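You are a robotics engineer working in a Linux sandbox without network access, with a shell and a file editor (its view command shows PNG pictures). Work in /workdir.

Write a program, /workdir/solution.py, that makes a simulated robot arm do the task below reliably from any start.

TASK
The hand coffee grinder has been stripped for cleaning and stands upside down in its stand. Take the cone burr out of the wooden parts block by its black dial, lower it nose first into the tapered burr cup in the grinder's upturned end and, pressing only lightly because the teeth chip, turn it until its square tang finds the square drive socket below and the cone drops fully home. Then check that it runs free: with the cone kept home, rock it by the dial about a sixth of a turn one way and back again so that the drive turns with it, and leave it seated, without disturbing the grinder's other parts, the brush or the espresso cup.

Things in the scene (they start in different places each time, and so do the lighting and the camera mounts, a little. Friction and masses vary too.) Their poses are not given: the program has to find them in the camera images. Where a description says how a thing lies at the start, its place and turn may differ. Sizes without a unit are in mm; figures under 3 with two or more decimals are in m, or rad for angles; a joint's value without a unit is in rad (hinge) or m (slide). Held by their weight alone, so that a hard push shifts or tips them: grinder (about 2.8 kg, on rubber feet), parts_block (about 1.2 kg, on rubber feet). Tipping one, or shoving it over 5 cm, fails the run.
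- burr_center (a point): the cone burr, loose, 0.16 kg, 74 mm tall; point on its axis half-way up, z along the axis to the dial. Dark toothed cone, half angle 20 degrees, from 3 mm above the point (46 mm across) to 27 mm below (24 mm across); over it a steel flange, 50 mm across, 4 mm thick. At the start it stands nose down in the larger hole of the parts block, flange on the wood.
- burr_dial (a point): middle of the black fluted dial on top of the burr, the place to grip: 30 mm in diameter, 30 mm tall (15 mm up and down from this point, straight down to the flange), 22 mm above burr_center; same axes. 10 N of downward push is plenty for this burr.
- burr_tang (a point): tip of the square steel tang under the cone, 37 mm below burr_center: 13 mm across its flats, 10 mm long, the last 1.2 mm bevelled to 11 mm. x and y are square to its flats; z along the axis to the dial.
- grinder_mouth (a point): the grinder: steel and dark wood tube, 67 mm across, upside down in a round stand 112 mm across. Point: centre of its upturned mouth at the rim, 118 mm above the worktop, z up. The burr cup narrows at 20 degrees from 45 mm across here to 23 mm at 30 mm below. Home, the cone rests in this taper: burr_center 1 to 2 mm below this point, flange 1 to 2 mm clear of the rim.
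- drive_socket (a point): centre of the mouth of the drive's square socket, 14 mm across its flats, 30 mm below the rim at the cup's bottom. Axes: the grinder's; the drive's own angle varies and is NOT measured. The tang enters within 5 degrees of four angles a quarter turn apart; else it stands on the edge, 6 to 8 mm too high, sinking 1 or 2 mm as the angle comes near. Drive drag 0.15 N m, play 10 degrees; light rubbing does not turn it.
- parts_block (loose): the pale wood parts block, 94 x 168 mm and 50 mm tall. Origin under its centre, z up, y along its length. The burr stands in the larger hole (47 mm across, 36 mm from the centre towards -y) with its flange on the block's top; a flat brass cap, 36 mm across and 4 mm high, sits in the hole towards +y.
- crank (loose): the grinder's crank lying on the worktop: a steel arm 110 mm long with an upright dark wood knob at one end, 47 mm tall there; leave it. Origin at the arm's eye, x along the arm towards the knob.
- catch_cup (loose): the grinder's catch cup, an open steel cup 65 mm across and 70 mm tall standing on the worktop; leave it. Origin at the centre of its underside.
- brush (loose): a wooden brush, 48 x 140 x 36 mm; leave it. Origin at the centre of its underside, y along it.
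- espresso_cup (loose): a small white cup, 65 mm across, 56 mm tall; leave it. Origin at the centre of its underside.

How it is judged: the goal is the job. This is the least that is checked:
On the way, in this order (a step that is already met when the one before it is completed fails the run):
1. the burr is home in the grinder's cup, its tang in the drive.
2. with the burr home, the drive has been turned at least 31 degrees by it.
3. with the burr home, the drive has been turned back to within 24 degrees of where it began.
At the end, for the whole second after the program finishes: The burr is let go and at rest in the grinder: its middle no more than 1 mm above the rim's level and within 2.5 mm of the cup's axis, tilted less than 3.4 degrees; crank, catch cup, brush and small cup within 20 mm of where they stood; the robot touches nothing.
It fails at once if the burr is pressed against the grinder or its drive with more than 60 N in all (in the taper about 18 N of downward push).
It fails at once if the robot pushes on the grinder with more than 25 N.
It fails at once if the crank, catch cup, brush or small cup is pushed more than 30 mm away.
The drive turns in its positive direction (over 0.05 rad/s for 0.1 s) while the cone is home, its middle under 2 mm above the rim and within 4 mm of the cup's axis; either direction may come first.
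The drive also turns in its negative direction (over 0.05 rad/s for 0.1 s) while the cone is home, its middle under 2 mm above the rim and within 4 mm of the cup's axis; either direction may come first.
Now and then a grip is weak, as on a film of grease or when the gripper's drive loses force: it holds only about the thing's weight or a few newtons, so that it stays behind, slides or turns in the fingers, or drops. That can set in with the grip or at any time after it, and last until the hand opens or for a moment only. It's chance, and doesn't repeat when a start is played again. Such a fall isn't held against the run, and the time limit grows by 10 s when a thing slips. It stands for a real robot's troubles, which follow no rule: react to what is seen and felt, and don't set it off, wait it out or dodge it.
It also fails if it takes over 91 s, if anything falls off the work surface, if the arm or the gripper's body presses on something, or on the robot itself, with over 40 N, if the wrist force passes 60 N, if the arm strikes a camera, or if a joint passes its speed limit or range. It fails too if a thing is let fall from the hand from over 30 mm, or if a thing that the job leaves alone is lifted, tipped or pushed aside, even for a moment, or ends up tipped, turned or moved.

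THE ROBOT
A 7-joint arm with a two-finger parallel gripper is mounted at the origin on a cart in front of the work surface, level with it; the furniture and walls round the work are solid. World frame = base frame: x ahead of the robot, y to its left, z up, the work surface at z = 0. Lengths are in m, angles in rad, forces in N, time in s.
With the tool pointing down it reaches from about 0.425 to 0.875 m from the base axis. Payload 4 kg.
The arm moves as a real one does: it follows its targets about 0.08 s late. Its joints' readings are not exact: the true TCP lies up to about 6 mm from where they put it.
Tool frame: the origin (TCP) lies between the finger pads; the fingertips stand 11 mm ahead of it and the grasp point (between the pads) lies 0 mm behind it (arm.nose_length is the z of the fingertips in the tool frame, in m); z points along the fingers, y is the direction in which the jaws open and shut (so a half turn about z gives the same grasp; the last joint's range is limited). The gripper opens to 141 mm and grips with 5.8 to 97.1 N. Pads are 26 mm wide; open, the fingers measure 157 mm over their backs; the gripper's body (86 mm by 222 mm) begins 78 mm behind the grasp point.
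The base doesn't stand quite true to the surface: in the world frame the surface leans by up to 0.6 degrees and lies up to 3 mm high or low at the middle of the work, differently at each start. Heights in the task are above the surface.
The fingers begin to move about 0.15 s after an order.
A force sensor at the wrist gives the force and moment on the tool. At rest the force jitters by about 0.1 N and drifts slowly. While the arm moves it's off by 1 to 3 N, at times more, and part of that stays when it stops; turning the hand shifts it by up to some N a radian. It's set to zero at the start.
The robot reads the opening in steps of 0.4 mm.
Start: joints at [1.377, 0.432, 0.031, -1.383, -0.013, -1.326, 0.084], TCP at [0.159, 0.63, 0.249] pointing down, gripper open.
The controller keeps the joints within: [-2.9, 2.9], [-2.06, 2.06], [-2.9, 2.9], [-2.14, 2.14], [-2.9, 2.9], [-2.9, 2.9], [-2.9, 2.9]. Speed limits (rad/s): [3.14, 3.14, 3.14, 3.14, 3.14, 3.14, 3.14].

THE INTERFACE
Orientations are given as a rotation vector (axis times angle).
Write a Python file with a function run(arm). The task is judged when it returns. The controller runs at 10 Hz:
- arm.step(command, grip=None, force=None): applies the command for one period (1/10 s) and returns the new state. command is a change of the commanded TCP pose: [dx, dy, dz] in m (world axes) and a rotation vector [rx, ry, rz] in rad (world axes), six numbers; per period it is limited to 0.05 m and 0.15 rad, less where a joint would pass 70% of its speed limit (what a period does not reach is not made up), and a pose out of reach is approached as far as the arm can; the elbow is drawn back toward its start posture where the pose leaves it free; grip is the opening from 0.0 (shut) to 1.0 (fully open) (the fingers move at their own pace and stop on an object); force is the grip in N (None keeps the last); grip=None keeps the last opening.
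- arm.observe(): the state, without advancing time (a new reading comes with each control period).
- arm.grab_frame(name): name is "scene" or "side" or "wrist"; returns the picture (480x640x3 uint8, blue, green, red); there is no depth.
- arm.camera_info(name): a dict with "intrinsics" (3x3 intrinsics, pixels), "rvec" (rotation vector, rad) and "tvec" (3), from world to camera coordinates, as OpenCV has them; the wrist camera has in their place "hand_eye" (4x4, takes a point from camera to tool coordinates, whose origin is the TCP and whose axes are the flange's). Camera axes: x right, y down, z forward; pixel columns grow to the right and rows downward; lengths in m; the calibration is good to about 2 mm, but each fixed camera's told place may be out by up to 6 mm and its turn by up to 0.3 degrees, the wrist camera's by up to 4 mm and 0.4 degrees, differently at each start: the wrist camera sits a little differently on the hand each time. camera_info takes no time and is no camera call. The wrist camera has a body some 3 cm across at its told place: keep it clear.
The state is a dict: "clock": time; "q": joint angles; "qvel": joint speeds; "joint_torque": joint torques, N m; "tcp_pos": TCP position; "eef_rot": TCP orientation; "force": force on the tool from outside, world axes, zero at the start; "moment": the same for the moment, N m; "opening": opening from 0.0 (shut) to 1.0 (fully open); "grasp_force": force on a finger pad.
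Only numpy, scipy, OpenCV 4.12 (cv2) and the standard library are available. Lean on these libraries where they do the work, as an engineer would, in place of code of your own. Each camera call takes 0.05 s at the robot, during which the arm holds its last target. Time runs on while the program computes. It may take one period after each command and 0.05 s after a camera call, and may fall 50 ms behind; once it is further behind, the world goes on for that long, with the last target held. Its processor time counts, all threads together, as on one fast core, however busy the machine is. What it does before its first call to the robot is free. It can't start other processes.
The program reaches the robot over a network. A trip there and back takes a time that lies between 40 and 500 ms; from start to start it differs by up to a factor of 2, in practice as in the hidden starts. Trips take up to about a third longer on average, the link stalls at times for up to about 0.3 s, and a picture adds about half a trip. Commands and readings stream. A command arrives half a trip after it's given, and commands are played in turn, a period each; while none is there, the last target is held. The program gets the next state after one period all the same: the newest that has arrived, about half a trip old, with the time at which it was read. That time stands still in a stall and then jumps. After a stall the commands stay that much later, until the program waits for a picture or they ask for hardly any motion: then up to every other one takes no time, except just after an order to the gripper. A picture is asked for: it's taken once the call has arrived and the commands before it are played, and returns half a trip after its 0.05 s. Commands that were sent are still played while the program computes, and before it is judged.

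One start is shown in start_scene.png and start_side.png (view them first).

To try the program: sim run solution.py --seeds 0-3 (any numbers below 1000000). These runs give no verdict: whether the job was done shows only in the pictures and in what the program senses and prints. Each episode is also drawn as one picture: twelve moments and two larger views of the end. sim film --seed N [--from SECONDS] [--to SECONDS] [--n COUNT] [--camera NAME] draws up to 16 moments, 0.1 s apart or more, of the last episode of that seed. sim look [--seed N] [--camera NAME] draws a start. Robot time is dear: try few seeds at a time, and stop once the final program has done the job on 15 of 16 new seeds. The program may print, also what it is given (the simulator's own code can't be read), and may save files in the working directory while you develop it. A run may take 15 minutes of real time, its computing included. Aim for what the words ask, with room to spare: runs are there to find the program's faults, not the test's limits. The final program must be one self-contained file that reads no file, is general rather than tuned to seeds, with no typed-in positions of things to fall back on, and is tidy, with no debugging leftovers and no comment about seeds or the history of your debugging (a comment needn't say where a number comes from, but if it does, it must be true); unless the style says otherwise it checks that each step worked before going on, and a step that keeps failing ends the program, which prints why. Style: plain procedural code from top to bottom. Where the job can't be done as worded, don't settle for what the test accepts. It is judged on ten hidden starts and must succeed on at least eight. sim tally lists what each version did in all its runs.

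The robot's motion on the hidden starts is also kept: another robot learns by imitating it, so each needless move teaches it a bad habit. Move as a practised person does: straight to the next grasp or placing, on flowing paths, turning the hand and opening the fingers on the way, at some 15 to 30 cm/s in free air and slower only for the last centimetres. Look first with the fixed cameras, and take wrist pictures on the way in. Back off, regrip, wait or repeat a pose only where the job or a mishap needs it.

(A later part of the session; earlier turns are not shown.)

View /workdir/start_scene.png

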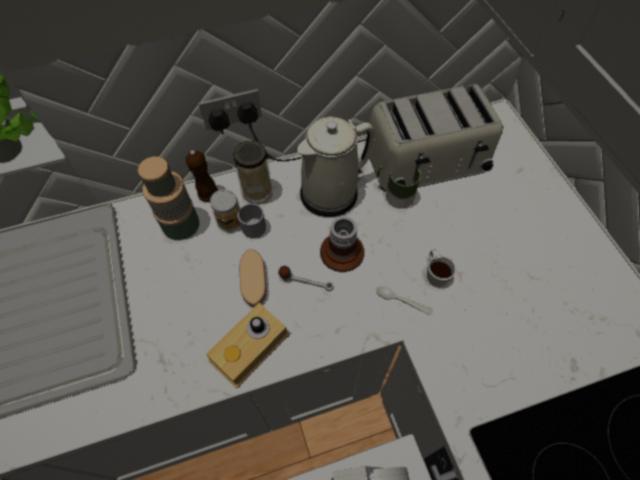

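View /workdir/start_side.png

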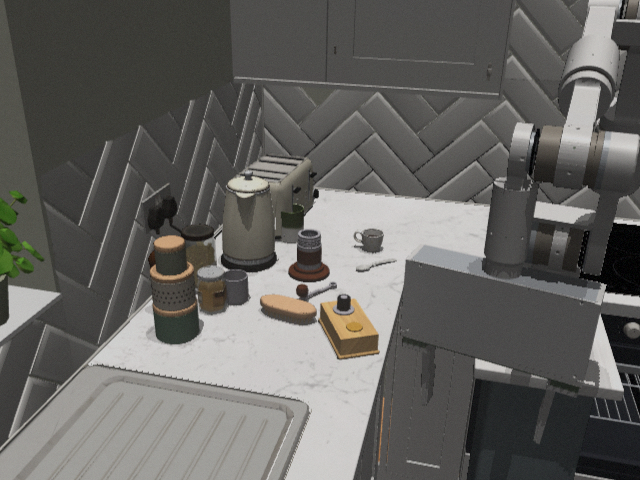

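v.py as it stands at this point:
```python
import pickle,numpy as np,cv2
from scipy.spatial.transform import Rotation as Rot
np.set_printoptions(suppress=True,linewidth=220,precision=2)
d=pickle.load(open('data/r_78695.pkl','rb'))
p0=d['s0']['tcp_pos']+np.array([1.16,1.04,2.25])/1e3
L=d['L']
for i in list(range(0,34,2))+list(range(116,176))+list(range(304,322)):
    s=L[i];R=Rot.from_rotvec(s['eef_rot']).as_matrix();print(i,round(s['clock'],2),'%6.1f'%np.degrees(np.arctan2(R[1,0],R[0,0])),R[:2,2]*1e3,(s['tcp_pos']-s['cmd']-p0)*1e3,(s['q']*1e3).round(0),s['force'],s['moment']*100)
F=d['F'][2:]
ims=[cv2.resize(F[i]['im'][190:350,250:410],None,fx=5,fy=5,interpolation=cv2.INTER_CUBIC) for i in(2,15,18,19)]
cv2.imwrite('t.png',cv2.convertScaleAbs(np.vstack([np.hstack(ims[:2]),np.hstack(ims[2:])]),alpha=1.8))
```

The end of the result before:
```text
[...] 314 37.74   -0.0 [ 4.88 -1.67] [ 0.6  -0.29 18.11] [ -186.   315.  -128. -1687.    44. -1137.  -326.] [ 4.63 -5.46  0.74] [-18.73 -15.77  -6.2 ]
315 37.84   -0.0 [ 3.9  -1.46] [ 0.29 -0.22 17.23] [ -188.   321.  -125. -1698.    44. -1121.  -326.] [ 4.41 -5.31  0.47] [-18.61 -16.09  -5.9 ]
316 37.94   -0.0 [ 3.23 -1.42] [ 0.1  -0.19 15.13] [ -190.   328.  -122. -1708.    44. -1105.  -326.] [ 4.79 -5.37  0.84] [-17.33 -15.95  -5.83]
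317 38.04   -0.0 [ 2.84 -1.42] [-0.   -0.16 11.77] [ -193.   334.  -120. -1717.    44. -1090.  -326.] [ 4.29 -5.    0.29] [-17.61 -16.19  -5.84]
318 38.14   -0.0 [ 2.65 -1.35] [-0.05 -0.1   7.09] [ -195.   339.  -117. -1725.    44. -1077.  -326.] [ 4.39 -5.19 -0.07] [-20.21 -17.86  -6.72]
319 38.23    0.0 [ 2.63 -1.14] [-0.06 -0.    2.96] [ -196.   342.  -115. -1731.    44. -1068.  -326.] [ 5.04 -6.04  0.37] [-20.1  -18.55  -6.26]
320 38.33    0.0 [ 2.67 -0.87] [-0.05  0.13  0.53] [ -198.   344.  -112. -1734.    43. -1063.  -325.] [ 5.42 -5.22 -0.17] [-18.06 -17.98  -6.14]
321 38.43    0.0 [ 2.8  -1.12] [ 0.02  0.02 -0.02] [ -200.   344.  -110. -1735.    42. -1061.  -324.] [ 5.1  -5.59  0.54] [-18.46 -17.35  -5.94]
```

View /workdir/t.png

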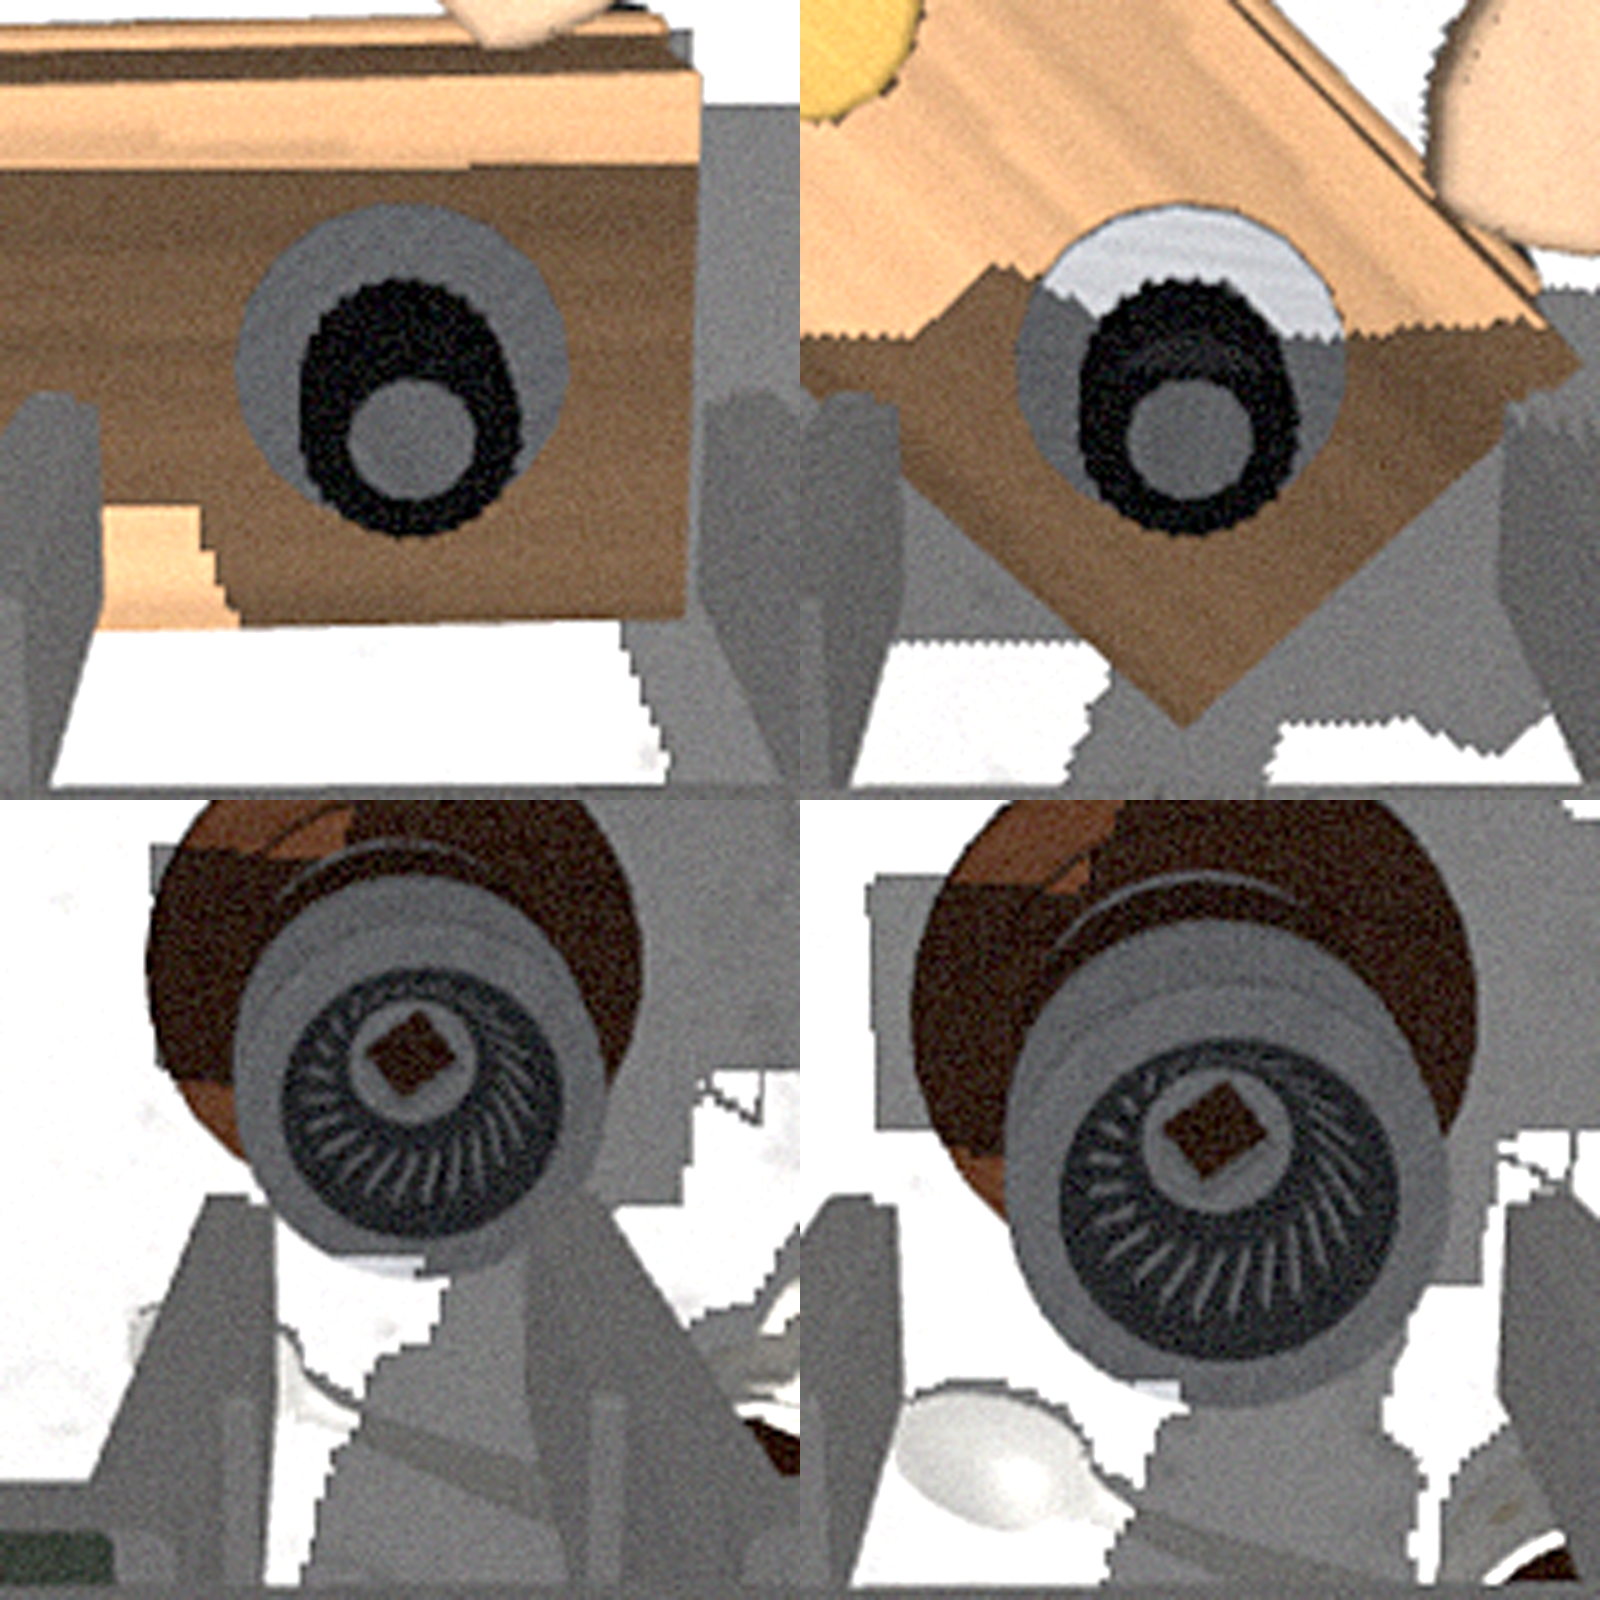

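```bash
cd /workdir; cat > v.py <<'E'
import numpy as np, cv2, pickle, glob
D=[pickle.load(open(f,'rb')) for f in sorted(glob.glob('data/p_*.pkl'))]
T=[]
for i in (0,2,9,12):
    im=cv2.convertScaleAbs(D[i]['wrist'][250:360],alpha=1.5)
    T.append(cv2.resize(im,None,fx=3,fy=3,interpolation=cv2.INTER_CUBIC))
cv2.imwrite('t.png',np.vstack(T))
E
python v.py
```

View /workdir/t.png

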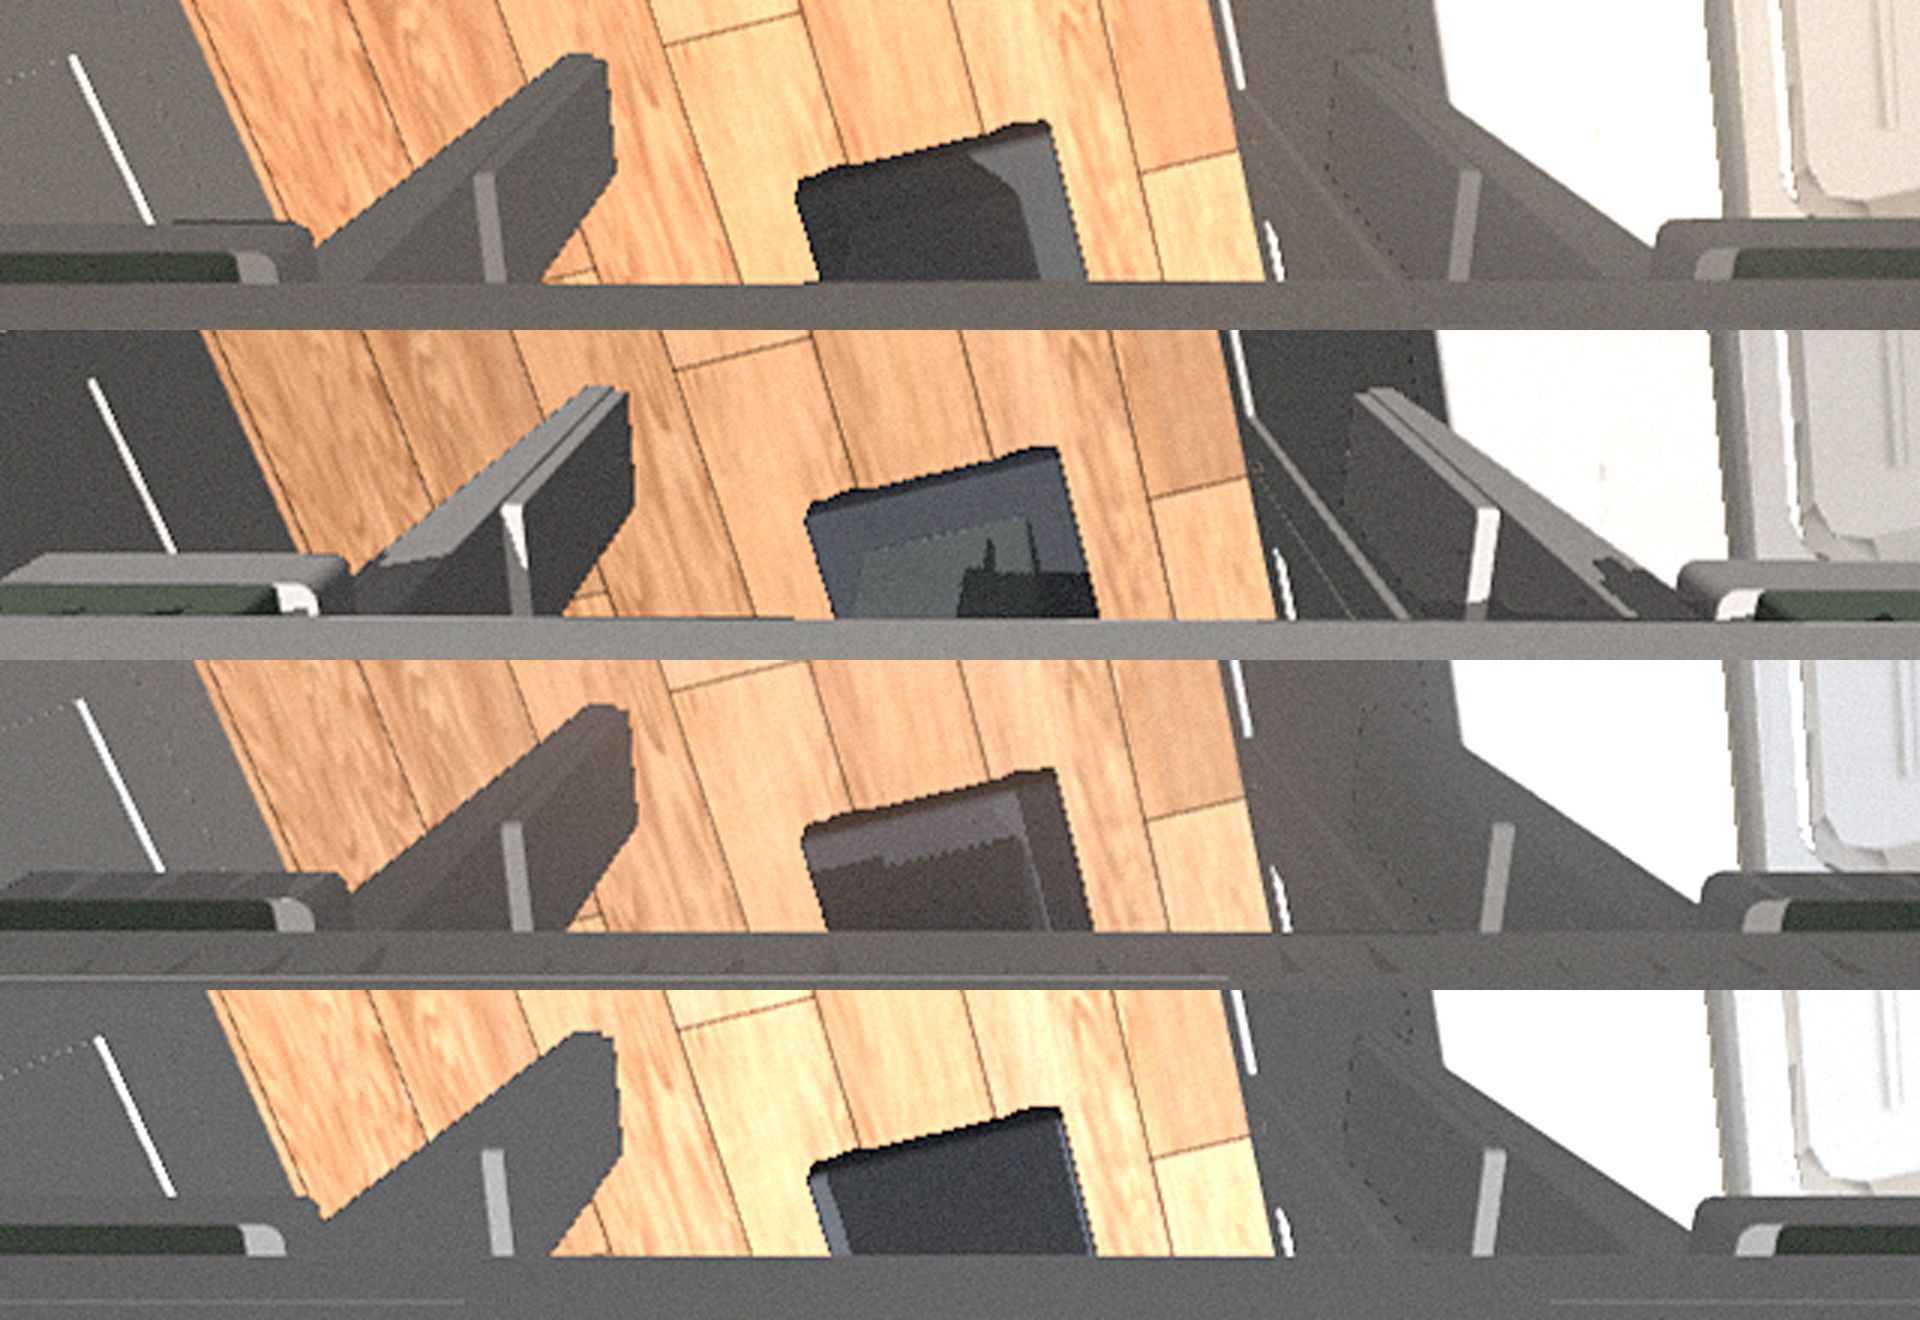

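```bash
cd /workdir; cat > hand.py <<'E'
import numpy as np, cv2, pickle, glob
from scipy.spatial.transform import Rotation as Rot
from scipy.optimize import least_squares
np.set_printoptions(suppress=True,linewidth=200,precision=2)
D=[pickle.load(open(f,'rb')) for f in sorted(glob.glob('data/p_*.pkl'))]
K=D[0]['wrist_i']['intrinsics'];H=D[0]['wrist_i']['hand_eye']
def proj(P,x=np.zeros(6)):
    R=Rot.from_rotvec(x[3:]*1e-3).as_matrix()@H[:3,:3];p=(P-H[:3,3]*1e3-x[:3])@(K@R.T).T;return p[...,:2]/p[...,2:]
def back(u,v,ax,val,x=np.zeros(6)):
    d=H[:3,:3]@np.linalg.inv(K)@[u,v,1];o=H[:3,3]*1e3+x[:3];return o+d*(val-o[ax])/d[ax]
if __name__=='__main__':
    print(proj(np.array([[13,-70.5,11],[-13,-70.5,11],[13,70.5,11],[-13,70.5,11.]])))
    im=D[2]['wrist'];a=cv2.resize(im[255:355,90:230],None,fx=12,fy=12,interpolation=cv2.INTER_NEAREST);b=cv2.resize(im[255:355,440:580],None,fx=12,fy=12,interpolation=cv2.INTER_NEAREST)
    for c,x0 in((a,90),(b,440)):
        for u in range(0,140,10): cv2.putText(c,str(u+x0),(u*12,20),0,.6,(0,255,0));cv2.line(c,(u*12+6,0),(u*12+6,1200),(0,255,0))
        for v in range(5,100,10): cv2.putText(c,str(v+255),(0,v*12),0,.6,(0,255,0));cv2.line(c,(0,v*12+6),(1700,v*12+6),(0,255,0))
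    cv2.imwrite('t.png',cv2.resize(np.vstack([a,b]),None,fx=.7,fy=.7,interpolation=cv2.INTER_AREA))
E
python hand.py
```

View /workdir/t.png

```text
[[206.66 266.18]
 [209.99 307.61]
 [450.23 266.24]
 [446.3  307.7 ]]
```

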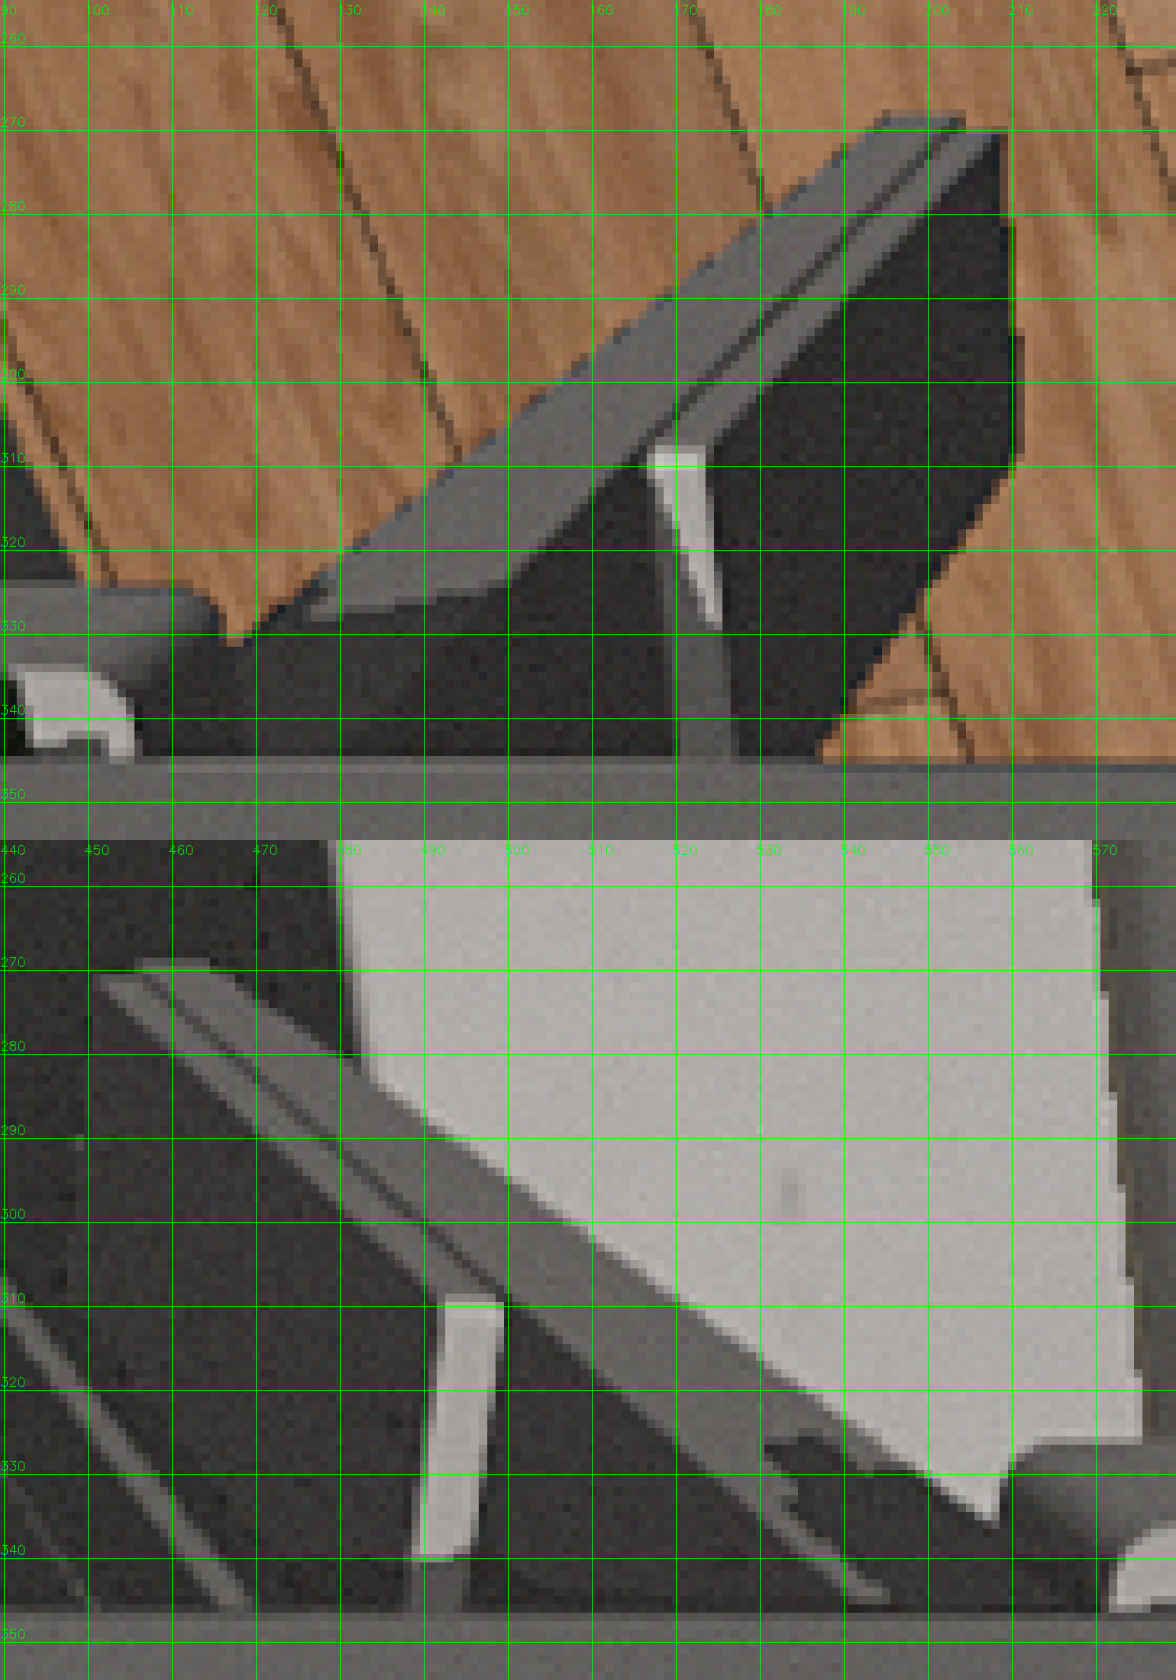

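```bash
cd /workdir; cat > hand2.py <<'E'
from hand import *
print(back(173.5,305,1,-70.5),back(492,305,1,70.5),back(122,325,0,14),back(192.5,265,2,11),back(320,343,0,43))
names='zs ts xc y0 slope xb zb xp xc2'.split()
g0=np.array([-36,3,14,78.5,.1,43,-126,13,14.])
def segs(g):
    zs,ts,xc,y0,sl,xb,zb,xp,xc2=g;Y=70.55
    bk=lambda s,z:(xc+(xc2-xc)*(11-z)/70,s*(y0+sl*(11-z)),z)
    # image gets brighter towards the left of the direction of travel
    return [((11,-Y,11),(-11,-Y,11),10),((-xp,-Y,7),(-xp,-Y,-15),16),(bk(-1,-50),bk(-1,7),24),(bk(1,-18),bk(1,-50),24),
      ((xc,-y0+.8,11),(xc,-74.3,11),3),
      ((11,-Y-ts,zs),(3,-Y-ts,zs),6),((3,-Y,zs),(11,-Y,zs),6),((11,Y,zs),(3,Y,zs),6),((3,Y+ts,zs),(11,Y+ts,zs),6),
      ((xp,-Y-1,zs),(xp,-Y-2,zs),2),((xp,Y+2,zs),(xp,Y+1,zs),2),((xb,-22,zb),(xb,10,zb),12)]
def pts(g,x):
    U=[];N=[];I=[]
    for i,(a,b,n) in enumerate(segs(g)):
        u=proj(np.linspace(a,b,n),x);t=u[-1]-u[0];t/=np.hypot(*t);U.append(u);N.append(np.tile([t[1],-t[0]],(n,1)));I+=[i]*n
    return np.vstack(U),np.vstack(N),np.array(I)
def samp(im,uv): return cv2.remap(im,uv.astype('f4'),None,cv2.INTER_LINEAR)
def measure(im,u,n,reach):
    s=np.arange(-reach,reach+.01,.25);p=u[:,None]+n[:,None]*s[:,None]
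    gr=samp(im,p+n[:,None]*.75)-samp(im,p-n[:,None]*.75)
    k=gr.argmax(1);pk=gr.max(1);w=np.clip(gr-.5*pk[:,None],0,None)*(abs(s-s[k][:,None])<1.6)
    o=(w*s).sum(1)/(w.sum(1)+1e-9);return u+n*o[:,None],pk
if __name__=='__main__':
  g0[0]=back(173.5,305,1,-70.5)[2]
  g=g0.copy();X=[];IM=[cv2.GaussianBlur(d['wrist'][...,2].astype('f4'),(0,0),.7) for d in D]
  for im in IM:
    u,n,I=pts(g,np.zeros(6));best=[]
    P=np.vstack([np.linspace(a,b,k) for a,b,k in segs(g)])
    T=np.mgrid[-5:5.1:.5,-5:5.1:.5,-4:4.1:1].reshape(3,-1).T
    U=proj(P[None]-T[:,None]);sc=np.clip(samp(im,U+n*1.5)-samp(im,U-n*1.5),-20,30).mean(1);X.append(np.r_[T[sc.argmax()],0,0,0])
  X=np.array(X)
  for it in range(4):
    M=[measure(im,*pts(g,x)[:2],3 if it<2 else 2) for im,x in zip(IM,X)]
    def res(p,full=True):
        g=p[:9];X=p[9:].reshape(-1,6);r=[]
        for (m,pk),x in zip(M,X):
            u,n,I=pts(g,x);r.append(((u-m)*n).sum(1)*(pk>6)/.4)
        if not full:return np.array(r)*.4
        return np.r_[np.ravel(r),(X/[2,2,2,3.5,3.5,3.5]).ravel(),(g-g0)/[5,1,1,1,.2,3,10,.05,3]]
    p=least_squares(res,np.r_[g,X.ravel()],loss='soft_l1').x;g=p[:9];X=p[9:].reshape(-1,6)
  print(dict(zip(names,g.round(3))));print(X);print(X.mean(0),X.std(0))
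  r=res(p,False);I=pts(g,X[0])[2]
  for i in range(I.max()+1):print(i,r[:,I==i].mean(1),r[:,I==i].std().round(2))
  pickle.dump((g,X),open('data/hand.pk','wb'))
E
python hand2.py
```

```text
[ 11.15 -70.5  -38.06] [ 12.27  70.5  -40.37] [ 14.   -80.21 -62.2 ] [ 13.71 -78.64  11.  ] [  43.     -5.41 -124.55]
{'zs': np.float64(-41.169), 'ts': np.float64(3.076), 'xc': np.float64(12.99), 'y0': np.float64(78.179), 'slope': np.float64(0.065), 'xb': np.float64(43.836), 'zb': np.float64(-130.958), 'xp': np.float64(12.206), 'xc2': np.float64(12.959)}
[[  0.48   2.44   0.08  -2.81  -0.25   1.8 ]
 [  0.59  -1.99   0.37  -5.84   2.47   0.98]
 [  1.62  -0.89  -1.24   0.35   0.5   -4.05]
 [ -1.04  -0.45   1.28  -3.31  -1.65   0.82]
 [ -3.61  -1.42  -1.98  -1.35  -2.57  -3.44]
 [ -0.18   0.18  -2.81  -1.35 -11.14   5.07]
 [ -1.12  -1.43   2.29  -2.55   1.11   1.6 ]
 [ -0.79   1.47   0.48   0.4   -0.83   4.16]
 [ -0.07   1.26   0.33   1.38  -0.59  -3.87]
 [ -0.51  -1.55   0.87   0.25  -4.92   0.13]
 [  1.27   2.18  -2.44  -3.78  -1.27   1.9 ]
 [  1.82  -0.6   -2.05   4.68   0.51  -1.41]
 [ -2.13  -0.4    2.14  -4.14  -1.55  -2.02]
 [ -1.83  -0.18  -2.84   1.36   5.89   8.24]]
[-0.39 -0.1  -0.4  -1.19 -1.02  0.71] [1.47 1.37 1.73 2.68 3.69 3.42]
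0 [ 0.    0.04 -0.02 -0.03 -0.04  0.11  0.04 -0.   -0.01 -0.09 -0.03 -0.09  0.01  0.04] 0.27
1 [ 0.03 -0.02  0.01  0.02  0.08 -0.08  0.04  0.02 -0.01  0.07  0.03 -0.03  0.04 -0.12] 0.15
2 [ 0.02  0.05 -0.08 -0.06 -0.01 -0.07  0.04  0.06  0.03 -0.   -0.03 -0.07  0.    0.05] 0.23
3 [-0.    0.01  0.01 -0.01 -0.   -0.   -0.01  0.    0.02 -0.01 -0.06  0.02 -0.   -0.01] 0.13
4 [-0.06 -0.61  0.26  0.38  0.23  0.11 -0.11 -0.15 -0.42  0.04  0.31  0.2   0.   -0.61] 0.32
5 [-0.07 -0.01 -0.66 -0.13 -0.04 -0.09 -0.02 -0.02  0.02 -0.11 -0.05  0.06 -0.03  0.35] 0.32
6 [-0.06 -0.14 -0.06  0.01  0.06  0.06 -0.01 -0.1  -0.04 -0.07  0.03  0.08  0.03 -0.32] 0.18
7 [ 0.04  0.    0.11  0.09  0.03  0.04  0.09  0.01  0.02  0.08  0.    0.   -0.01  0.  ] 0.1
8 [ 0.04  0.06  0.14  0.06  0.05 -0.02  0.1  -0.    0.06  0.07 -0.02  0.04 -0.01  0.  ] 0.1
9 [-0.06  0.   -0.23 -0.15 -0.12  0.31 -0.18  0.21 -0.06 -0.25 -0.13 -0.09 -0.13  0.  ] 0.17
10 [ 0.01  0.   -0.02  0.   -0.04  0.25  0.03  0.33  0.14 -0.16 -0.08  0.38 -0.08  0.  ] 0.2
11 [ 0.   -0.04 -0.03  0.01  0.    0.07 -0.01  0.01 -0.   -0.    0.    0.01  0.   -0.11] 0.16
```

```bash
cd /workdir; cat > circ.py <<'E'
from hand2 import *
def view(f,x):
    s=f['st'];Rt=Rot.from_rotvec(s['eef_rot']).as_matrix();R=Rot.from_rotvec(x[3:]*1e-3).as_matrix()@H[:3,:3]
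    return (Rt@R).T, s['tcp_pos']*1e3+Rt@(H[:3,3]*1e3+x[:3])
def pj(v,P):p=(P-v[1])@(K@v[0]).T;return p[...,:2]/p[...,2:]
def ring(v,c,r,a):
    e=np.c_[np.cos(a),np.sin(a),0*a];u=pj(v,c+r*e);n=pj(v,c+(r+.1)*e)-u;return u,n/np.linalg.norm(n,axis=1)[:,None]
def fitring(im,v,c,r,a,fixz=True):
    # free x,y,r at fixed z
    p=np.r_[c[:2],r]
    for reach in (6,3,2):
        m,pk=measure(im,*ring(v,np.r_[p[:2],c[2]],p[2],a),reach)
        def res(p):u,n=ring(v,np.r_[p[:2],c[2]],p[2],a);return ((u-m)*n).sum(1)
        o=least_squares(res,p,loss='soft_l1',f_scale=.3);p=o.x
    return p,o.fun.std()
if __name__=='__main__':
  g,X=pickle.load(open('data/hand.pk','rb'))
  d=pickle.load(open('data/r_78695.pkl','rb'));F=d['F'][2:]
  for x in (X[1],):
    for f in F[:17]:
        v=view(f,x);im=f['im'].astype('f4');gr=cv2.GaussianBlur(im.mean(2),(0,0),.7);ch=cv2.GaussianBlur(100*(im[...,2]-im[...,0])/(im.sum(2)+10),(0,0),.7)
        Rt=Rot.from_rotvec(f['st']['eef_rot']).as_matrix();yaw=np.arctan2(Rt[1,0],Rt[0,0])
        a=np.linspace(0,6.28,48)
        print(f['k'],round(yaw,2),*fitring(-gr,v,np.array([583,136,84.]),8.5,a),*fitring(ch,v,np.array([583,136,54.]),25,yaw+np.linspace(-2,2,48)),*fitring(gr,v,np.array([583,136,54.]),15,yaw+np.linspace(-1.3,1.3,48)))
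    for f in F[18:]:
        v=view(f,x);gr=cv2.GaussianBlur(f['im'].astype('f4').mean(2),(0,0),.7)
        print(*fitring(gr,v,np.array([520,-205,118.]),22.5,a),*fitring(-gr,v,np.array([520,-205,88.]),11.5,a))
E
python circ.py
```

```text
[ 11.15 -70.5  -38.06] [ 12.27  70.5  -40.37] [ 14.   -80.21 -62.2 ] [ 13.71 -78.64  11.  ] [  43.     -5.41 -124.55]
30 -0.0 [579.2  134.35   8.33] 0.12012394746798707 [579.59 134.47  24.71] 0.17990184709003892 [578.08 134.26  14.95] 0.2143973107158284
34 0.0 [577.66 133.48   8.36] 0.13009559825333358 [578.16 133.75  24.74] 0.16926007920998096 [576.83 133.6   14.76] 0.18803894579066113
45 0.0 [577.77 134.43   8.32] 0.12646616462350765 [578.29 134.64  24.68] 0.19885081474174446 [577.36 134.63  14.23] 0.23383060272706943
51 0.0 [577.7  134.49   8.38] 0.15115113286488158 [578.29 134.7   24.74] 0.21276346556705417 [592.47 137.81   5.83] 0.7538175662446842
57 0.0 [577.71 134.51   8.37] 0.12229193383446416 [578.29 134.74  24.72] 0.20067717530635826 [577.53 134.56  14.11] 0.22437206780893135
63 0.0 [577.72 134.51   8.37] 0.1306715557347216 [578.31 134.78  24.72] 0.20311884381205705 [577.07 134.57  14.5 ] 0.19605701771815237
69 0.0 [577.69 134.57   8.37] 0.10630820016184256 [578.32 134.83  24.69] 0.22404667731735436 [593.93 137.72   4.29] 1.1080772688865448
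75 0.0 [577.68 134.61   8.36] 0.1364115294119947 [578.24 134.81  24.71] 0.19706411723494577 [588.2  139.54   8.14] 1.1413655459796892
81 0.0 [577.65 134.61   8.37] 0.14506905081823857 [578.21 134.83  24.72] 0.21821575311057542 [576.95 134.75  14.6 ] 0.24594454994089654
87 0.0 [577.63 134.61   8.35] 0.1178929402353289 [578.21 134.82  24.72] 0.19551774695642435 [577.67 134.78  13.86] 0.2007936153823274
93 0.0 [577.85 134.71   8.37] 0.14023358564597407 [578.45 134.91  24.71] 0.23163558703405762 [577.06 134.78  14.63] 0.24997963600108108
99 0.0 [577.71 134.64   8.37] 0.1166514484586772 [578.32 134.84  24.71] 0.22393105810920683 [577.04 134.83  14.49] 0.2259398146963667
105 0.0 [577.53 134.62   8.35] 0.13160172980880586 [578.17 134.86  24.73] 0.2089335790017649 [578.59 135.02  12.83] 0.23406309248223586
111 0.0 [577.67 134.61   8.35] 0.12194437670227122 [578.21 134.82  24.73] 0.2093275397389114 [581.74 135.36  10.3 ] 0.31202595982466663
117 0.0 [577.74 134.83   8.38] 0.1280303795361327 [578.26 135.03  24.71] 0.20648288158361064 [576.97 134.98  14.6 ] 0.23448950846208894
132 0.8 [580.04 137.51  10.57] 1.2699379564960014 [577.08 135.68  24.69] 0.16896153486445917 [574.05 121.95  26.22] 1.2491796226255067
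155 -0.8 [577.55 133.96   8.38] 0.13302771273225703 [578.03 133.53  24.66] 0.2131318467576567 [575.51 138.3   18.36] 1.0938946192932455
[ 518.   -204.82   22.97] 0.11503989403366871 [ 517.67 -204.59   11.36] 0.11936189976274644
[ 516.66 -206.86   22.98] 0.1260228529277903 [ 516.33 -206.61   11.39] 0.11280996941383128
```

```bash
cd /workdir; cat > ex_body.py <<'E'
def run(arm):
    V=[fixed_view(arm.grab_frame(n),arm.camera_info(n)) for n in('scene','side')];arm.grab_frame('wrist')
    b=find_coarse(V,BURR_LOOK)[0];print(b)
    C={'p':np.array([.1588,.6303,.2495,np.radians(75.95)])}
    def to(p,**k):
        d=p-C['p'];s=arm.step(np.r_[d[:3],0,0,d[3]],**k);C['p']=p.copy();return s
    def move(p,T,**k):
        p=np.array(p);p0=C['p'];n=int(T*10)
        for i in range(1,n+1):
            t=i/n;u=t*t*(3-2*t);s=to(p0+u*(p-p0),**k)
        return s
    def hold(n,**k):
        for i in range(n): s=to(C['p'],**k)
    def pic(): arm.grab_frame('wrist');arm.grab_frame('wrist')
    move([*b,.13,0],3,grip=.5);pic();hold(10);pic()
    for d in ([0,.02],[0,0],[0,-.02],[0,0],[.015,0],[0,0]):
        move([*(b+d),.13,0],.6);pic()
    for yaw in (.8,-.8,0):
        move([*b,.13,yaw],1.6);pic();hold(10);pic()
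E
cat coarse.py ex_body.py logwrap.py > dev.py; sim run dev.py --seeds 1-2
cat > v.py <<'E'
from circ import *
import sys
g,X=pickle.load(open('data/hand.pk','rb'))
tags={'%d'%(abs(d['scene_i']['tvec'][0])*1e6):i for i,d in enumerate(D)}
for fn in sorted(glob.glob('data/r_*.pkl')):
    if '78695' in fn: continue
    d=pickle.load(open(fn,'rb'));x=X[tags[fn[7:-4]]];print(fn,x)
    c=np.r_[(d['F'][3]['cmd'][:2]+[.1588,.6303])*1e3,54]
    for f in d['F'][3:]:
        v=view(f,x);im=f['im'].astype('f4');ch=cv2.GaussianBlur(100*(im[...,2]-im[...,0])/(im.sum(2)+10),(0,0),.7);gr=cv2.GaussianBlur(im.mean(2),(0,0),.7)
        Rt=Rot.from_rotvec(f['st']['eef_rot']).as_matrix();yaw=np.arctan2(Rt[1,0],Rt[0,0])
        for k in range(2):p,e=fitring(ch,v,c,25,yaw+np.linspace(-2,2,48));c[:2]=p[:2]
        print(f['k'],'%.2f %5.2f'%(f['st']['clock'],yaw),p,'%.2f'%e,fitring(-gr,v,c+[0,0,30],8.4,np.linspace(0,6.28,40))[0],(f['st']['tcp_pos']-f['cmd']-[.1588,.6303,.2495])*1e3,(f['st']['q']*1e3).round(1))
E
python v.py
```

```text
seed 1: ran (25.42 s, 0.12 s of it while the program computed)
  peaks (forces smoothed over 0.04 s; joint_speed as a share of its limit): {'wrist_N': 1.44, 'joint_speed': 0.45}
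  printed:
    [0.506 0.093]
    log 87332
seed 2: ran (23.48 s)
  peaks (forces smoothed over 0.04 s; joint_speed as a share of its limit): {'wrist_N': 1.67, 'joint_speed': 0.44}
  printed:
    [0.576 0.074]
    log 60995
seed 1 drawn, picture: /workdir/pics/film_17_1.png
seed 2 drawn, picture: /workdir/pics/film_17_2.png
2 run
[ 11.15 -70.5  -38.06] [ 12.27  70.5  -40.37] [ 14.   -80.21 -62.2 ] [ 13.71 -78.64  11.  ] [  43.     -5.41 -124.55]
data/r_60995.pkl [ 1.62 -0.89 -1.24  0.35  0.5  -4.05]
30 3.77 -0.00 [570.77  66.97  25.08] 0.55 [571.16  66.16   8.14] [-0.15 -0.82  0.46] [  435.3   472.5  -311.8 -1663.1   165.2 -1029.9    74.9]
30 3.99  0.00 [570.04  67.72  24.37] 0.19 [569.57  67.55   8.18] [-0.25  1.41  0.05] [  438.    473.6  -310.  -1662.2   163.6 -1030.9    75.6]
40 5.20 -0.00 [570.1   66.66  24.36] 0.18 [569.58  66.41   8.14] [ 0.01 -0.05  0.04] [  378.6   451.9  -228.3 -1677.6   115.9 -1025.2   113.8]
40 5.42 -0.00 [570.08  66.68  24.37] 0.17 [569.62  66.46   8.16] [-0.   -0.01  0.01] [  378.1   451.8  -227.7 -1677.8   115.5 -1025.1   114.1]
46 6.23  0.00 [570.3   68.74  24.38] 0.18 [569.78  68.38   8.18] [-0.23  1.29 -0.15] [  382.9   446.4  -185.2 -1678.8    93.3 -1024.8   166.1]
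46 6.44  0.00 [570.29  67.    24.32] 0.45 [569.68  66.61   8.19] [-0.18  1.2  -0.08] [  382.7   446.3  -185.  -1678.8    92.8 -1024.8   166.6]
52 7.26 -0.01 [570.29  63.97  24.35] 0.17 [569.77  63.78   8.17] [ 0.26 -2.38  0.05] [  326.2   435.8  -161.3 -1690.7    79.4 -1021.6   144.3]
52 7.46 -0.01 [569.89  67.83  24.38] 0.15 [569.46  67.61   8.19] [ 0.31 -2.69  0.02] [  325.6   435.7  -160.9 -1690.9    79.  -1021.4   144.2]
58 8.28 -0.01 [570.2   63.21  24.36] 0.14 [569.72  63.06   8.16] [ 0.24 -2.79  0.01] [  277.9   427.7  -142.1 -1700.3    68.9 -1018.4   118.9]
58 8.48 -0.00 [569.66  68.65  24.39] 0.15 [569.25  68.55   8.17] [ 0.03 -0.97 -0.02] [  280.9   427.7  -141.6 -1700.4    68.2 -1018.5   118.9]
64 9.29  0.00 [570.11  68.54  24.32] 0.19 [569.54  68.34   8.19] [-0.72  2.89 -0.45] [  301.4   425.8  -115.  -1700.8    56.1 -1018.5   163.2]
64 9.50  0.00 [570.15  66.37  24.31] 0.20 [569.58  66.16   8.16] [-0.64  1.94 -0.39] [  299.9   425.7  -115.  -1700.8    55.6 -1018.8   163.8]
70 10.31 -0.00 [572.42  66.99  24.33] 0.15 [571.78  66.73   8.15] [1.21 0.08 0.32] [  273.4   445.6   -93.3 -1665.3    46.8 -1028.7   167. ]
70 10.51 -0.00 [570.1   66.74  24.39] 0.19 [569.5   66.52   8.18] [0.4  0.01 0.04] [  273.3   446.1   -93.  -1665.3    46.7 -1031.1   167.1]
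76 11.33 -0.00 [568.03  66.87  24.37] 0.16 [567.56  66.66   8.16] [-1.18 -0.65 -0.09] [  274.    420.    -85.8 -1705.2    41.1 -1022.2   176.4]
76 11.54 -0.00 [570.33  67.01  24.37] 0.18 [569.85  66.8    8.15] [-0.39 -0.16 -0.01] [  274.5   419.7   -85.7 -1705.5    40.9 -1019.5   176.5]
92 13.35  0.80 [569.28  68.47  24.39] 0.17 [568.96  67.87   8.12] [-0.13  0.63  0.04] [  164.5   393.3    61.5 -1734.5   -27.8 -1014.6  -564.6]
92 13.56  0.80 [569.22  68.51  24.39] 0.16 [568.92  67.93   8.13] [-0.13  0.65  0.04] [  164.5   393.3    61.5 -1734.5   -27.8 -1014.6  -565.1]
102 14.77  0.80 [569.32  68.53  24.38] 0.16 [569.    67.93   8.12] [0.05 0.07 0.02] [  186.2   398.     31.8 -1728.8   -14.6 -1014.6  -575.3]
102 14.97  0.80 [569.28  68.49  24.39] 0.16 [568.95  67.88   8.13] [ 0.09  0.06 -0.02] [  186.4   398.2    31.6 -1728.7   -14.5 -1014.6  -575.4]
118 16.78 -0.80 [569.17  65.08  24.4 ] 0.19 [568.75  65.47   7.99] [ 0.58  0.29 -0.11] [  397.9   459.2  -255.2 -1672.3   131.3 -1025.4   904. ]
118 17.09 -0.80 [569.36  65.24  24.39] 0.19 [568.98  65.63   7.99] [ 0.24  0.12 -0.18] [  397.1   459.2  -254.5 -1672.3   131.1 -1026.5   904.5]
128 18.31 -0.80 [569.4   65.21  24.4 ] 0.19 [568.99  65.59   7.99] [-0.02 -0.02  0.03] [  349.6   442.   -187.9 -1685.5    93.8 -1022.9   932.1]
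128 18.52 -0.80 [569.39  65.24  24.4 ] 0.18 [568.99  65.61   7.98] [-0.01 -0.01  0.  ] [  349.2   441.9  -187.4 -1685.6    93.5 -1022.8   932.3]
144 20.50 -0.00 [570.1   66.9   24.34] 0.18 [569.61  66.62   8.18] [-0.01 -0.    0.  ] [  205.8   402.5     6.  -1723.6    -2.8 -1015.5   213.8]
144 20.72 -0.00 [570.03  66.93  24.35] 0.18 [569.5   66.69   8.16] [-0.01  0.01  0.  ] [  205.7   402.5     6.  -1723.6    -2.8 -1015.5   213.3]
154 21.93 -0.00 [570.37  67.01  24.39] 0.17 [569.88  66.75   8.18] [-0.33 -0.03  0.81] [  214.9   402.5    -6.  -1722.3     2.6 -1015.6   209.5]
154 22.13 -0.00 [570.13  66.93  24.34] 0.18 [569.67  66.7    8.15] [-0.07  0.03  0.3 ] [  215.    403.8    -6.1 -1721.6     2.7 -1015.6   209.5]
data/r_87332.pkl [ 0.48  2.44  0.08 -2.81 -0.25  1.8 ]
30 4.06 -0.00 [506.28  92.    24.3 ] 0.15 [506.22  92.04   8.09] [-0.2  -0.53  0.31] [  561.7   371.9  -363.4 -1820.9   158.7  -975.6   136.2]
30 4.35  0.00 [504.08  92.65  24.38] 0.17 [504.18  92.75   8.14] [-0.82  1.41 -0.02] [  565.2   373.1  -362.3 -1820.1   157.1  -977.6   136.6]
40 5.62 -0.00 [504.78  91.9   24.35] 0.15 [504.75  92.     8.15] [ 0.02 -0.02  0.03] [  498.9   350.5  -279.1 -1835.1   114.8  -971.5   172.7]
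40 5.89 -0.00 [504.8   91.92  24.34] 0.16 [504.75  91.97   8.14] [-0. -0.  0.] [  498.6   350.5  -278.6 -1835.2   114.6  -971.5   172.9]
46 6.78  0.00 [504.77  95.46  24.37] 0.17 [504.68  95.4    8.1 ] [-1.2   2.19 -0.75] [  503.1   346.   -231.9 -1835.9    94.8  -971.    227.5]
46 7.05  0.00 [505.11  92.15  24.42] 0.18 [505.1   92.06   8.09] [-0.76  1.33 -0.47] [  501.4   345.9  -231.9 -1835.3    94.4  -971.5   228. ]
52 7.93 -0.01 [505.2   88.42  24.3 ] 0.16 [505.15  88.48   8.13] [ 0.66 -3.38  0.21] [  439.6   334.   -211.5 -1847.1    83.2  -969.1   200.6]
52 8.20  0.00 [504.37  94.    24.36] 0.16 [504.34  94.07   8.14] [-0.12  0.81  0.03] [  447.3   334.   -210.8 -1847.5    82.8  -968.7   200.4]
58 9.07 -0.01 [505.01  88.21  24.37] 0.16 [505.03  88.37   8.12] [ 0.43 -3.54  0.03] [  390.7   325.   -196.7 -1858.2    74.9  -965.6   169.4]
58 9.34  0.00 [504.33  93.68  24.34] 0.17 [504.31  93.81   8.15] [-0.16  1.07 -0.01] [  398.8   325.   -195.8 -1858.2    75.1  -965.6   169.2]
64 10.22  0.00 [504.94  92.34  24.35] 0.16 [504.85  92.38   8.06] [-1.4   1.87 -0.89] [  415.5   324.2  -167.5 -1858.1    64.5  -965.6   216.6]
64 10.49  0.00 [505.04  91.45  24.39] 0.18 [504.99  91.47   8.09] [-0.45  0.87 -0.27] [  412.9   324.2  -167.4 -1856.3    64.5  -966.5   217.1]
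70 11.38 -0.00 [505.83  91.97  24.32] 0.16 [505.74  92.06   8.17] [ 0.08 -0.06  0.2 ] [  383.3   344.3  -145.4 -1823.9    59.1  -977.    215.2]
70 11.66 -0.00 [505.08  92.01  24.36] 0.17 [504.97  92.07   8.17] [-0.07 -0.03  0.01] [  383.3   344.7  -145.2 -1823.9    59.   -977.3   215.2]
76 12.55 -0.00 [504.2   92.39  24.33] 0.16 [504.11  92.41   8.15] [-0.2  -0.31  0.01] [  385.2   317.8  -135.9 -1861.     51.4  -967.2   228.7]
76 12.81 -0.00 [504.76  92.14  24.34] 0.16 [504.74  92.2    8.13] [-0.06 -0.03 -0.01] [  385.7   317.6  -135.9 -1861.3    51.4  -966.3   228.9]
92 14.70  0.80 [504.11  93.5   24.36] 0.18 [504.25  93.18   8.13] [-0.12  0.57  0.02] [  278.    292.4    -2.3 -1886.      0.8  -963.1  -525.7]
92 14.97  0.80 [504.11  93.41  24.37] 0.17 [504.26  93.12   8.14] [-0.07  0.31  0.02] [  277.5   292.4    -2.3 -1886.      0.8  -963.1  -525.8]
102 16.25  0.80 [504.21  93.56  24.36] 0.16 [504.31  93.25   8.14] [-0.01  0.04  0.01] [  295.4   296.2   -24.7 -1882.1     8.7  -963.1  -531.7]
102 16.52  0.80 [504.13  93.51  24.34] 0.17 [504.23  93.18   8.12] [ 0.07  0.06 -0.03] [  295.5   296.4   -24.8 -1881.9     8.8  -963.1  -531.8]
118 18.39 -0.80 [504.16  90.46  24.3 ] 0.16 [504.23  90.91   8.04] [ 0.42  0.2  -0.07] [  499.4   350.9  -279.4 -1835.    115.1  -970.3   975.4]
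118 18.68 -0.81 [504.25  90.45  24.33] 0.17 [504.33  90.86   8.04] [ 0.19 -0.07 -0.1 ] [  498.6   350.9  -279.  -1835.    115.1  -971.2   975.7]
128 19.96 -0.80 [504.33  90.61  24.3 ] 0.15 [504.35  91.08   8.05] [-0.04 -0.01  0.01] [  452.1   335.9  -219.2 -1846.1    87.1  -969.    997. ]
128 20.23 -0.80 [504.31  90.64  24.3 ] 0.16 [504.36  91.1    8.05] [-0.01  0.   -0.  ] [  452.    335.9  -219.  -1846.1    87.   -968.9   997.1]
144 22.12  0.00 [504.69  92.15  24.35] 0.16 [504.71  92.18   8.14] [ 0.   -0.01  0.01] [  314.    300.4   -47.6 -1877.6    17.1  -963.9   258.4]
144 22.40  0.00 [504.67  92.15  24.36] 0.16 [504.71  92.18   8.11] [ 0.   -0.    0.01] [  314.    300.4   -47.6 -1877.6    17.1  -963.9   258.5]
154 23.69 -0.00 [504.64  92.13  24.33] 0.14 [504.53  92.15   8.08] [-0.67 -0.16  0.23] [  320.9   300.4   -55.9 -1877.6    20.1  -963.9   257.6]
154 23.98 -0.00 [505.08  92.24  24.32] 0.15 [504.98  92.26   8.07] [-0.24 -0.04  0.2 ] [  321.    301.1   -56.  -1876.8    20.2  -963.9   257.5]
```

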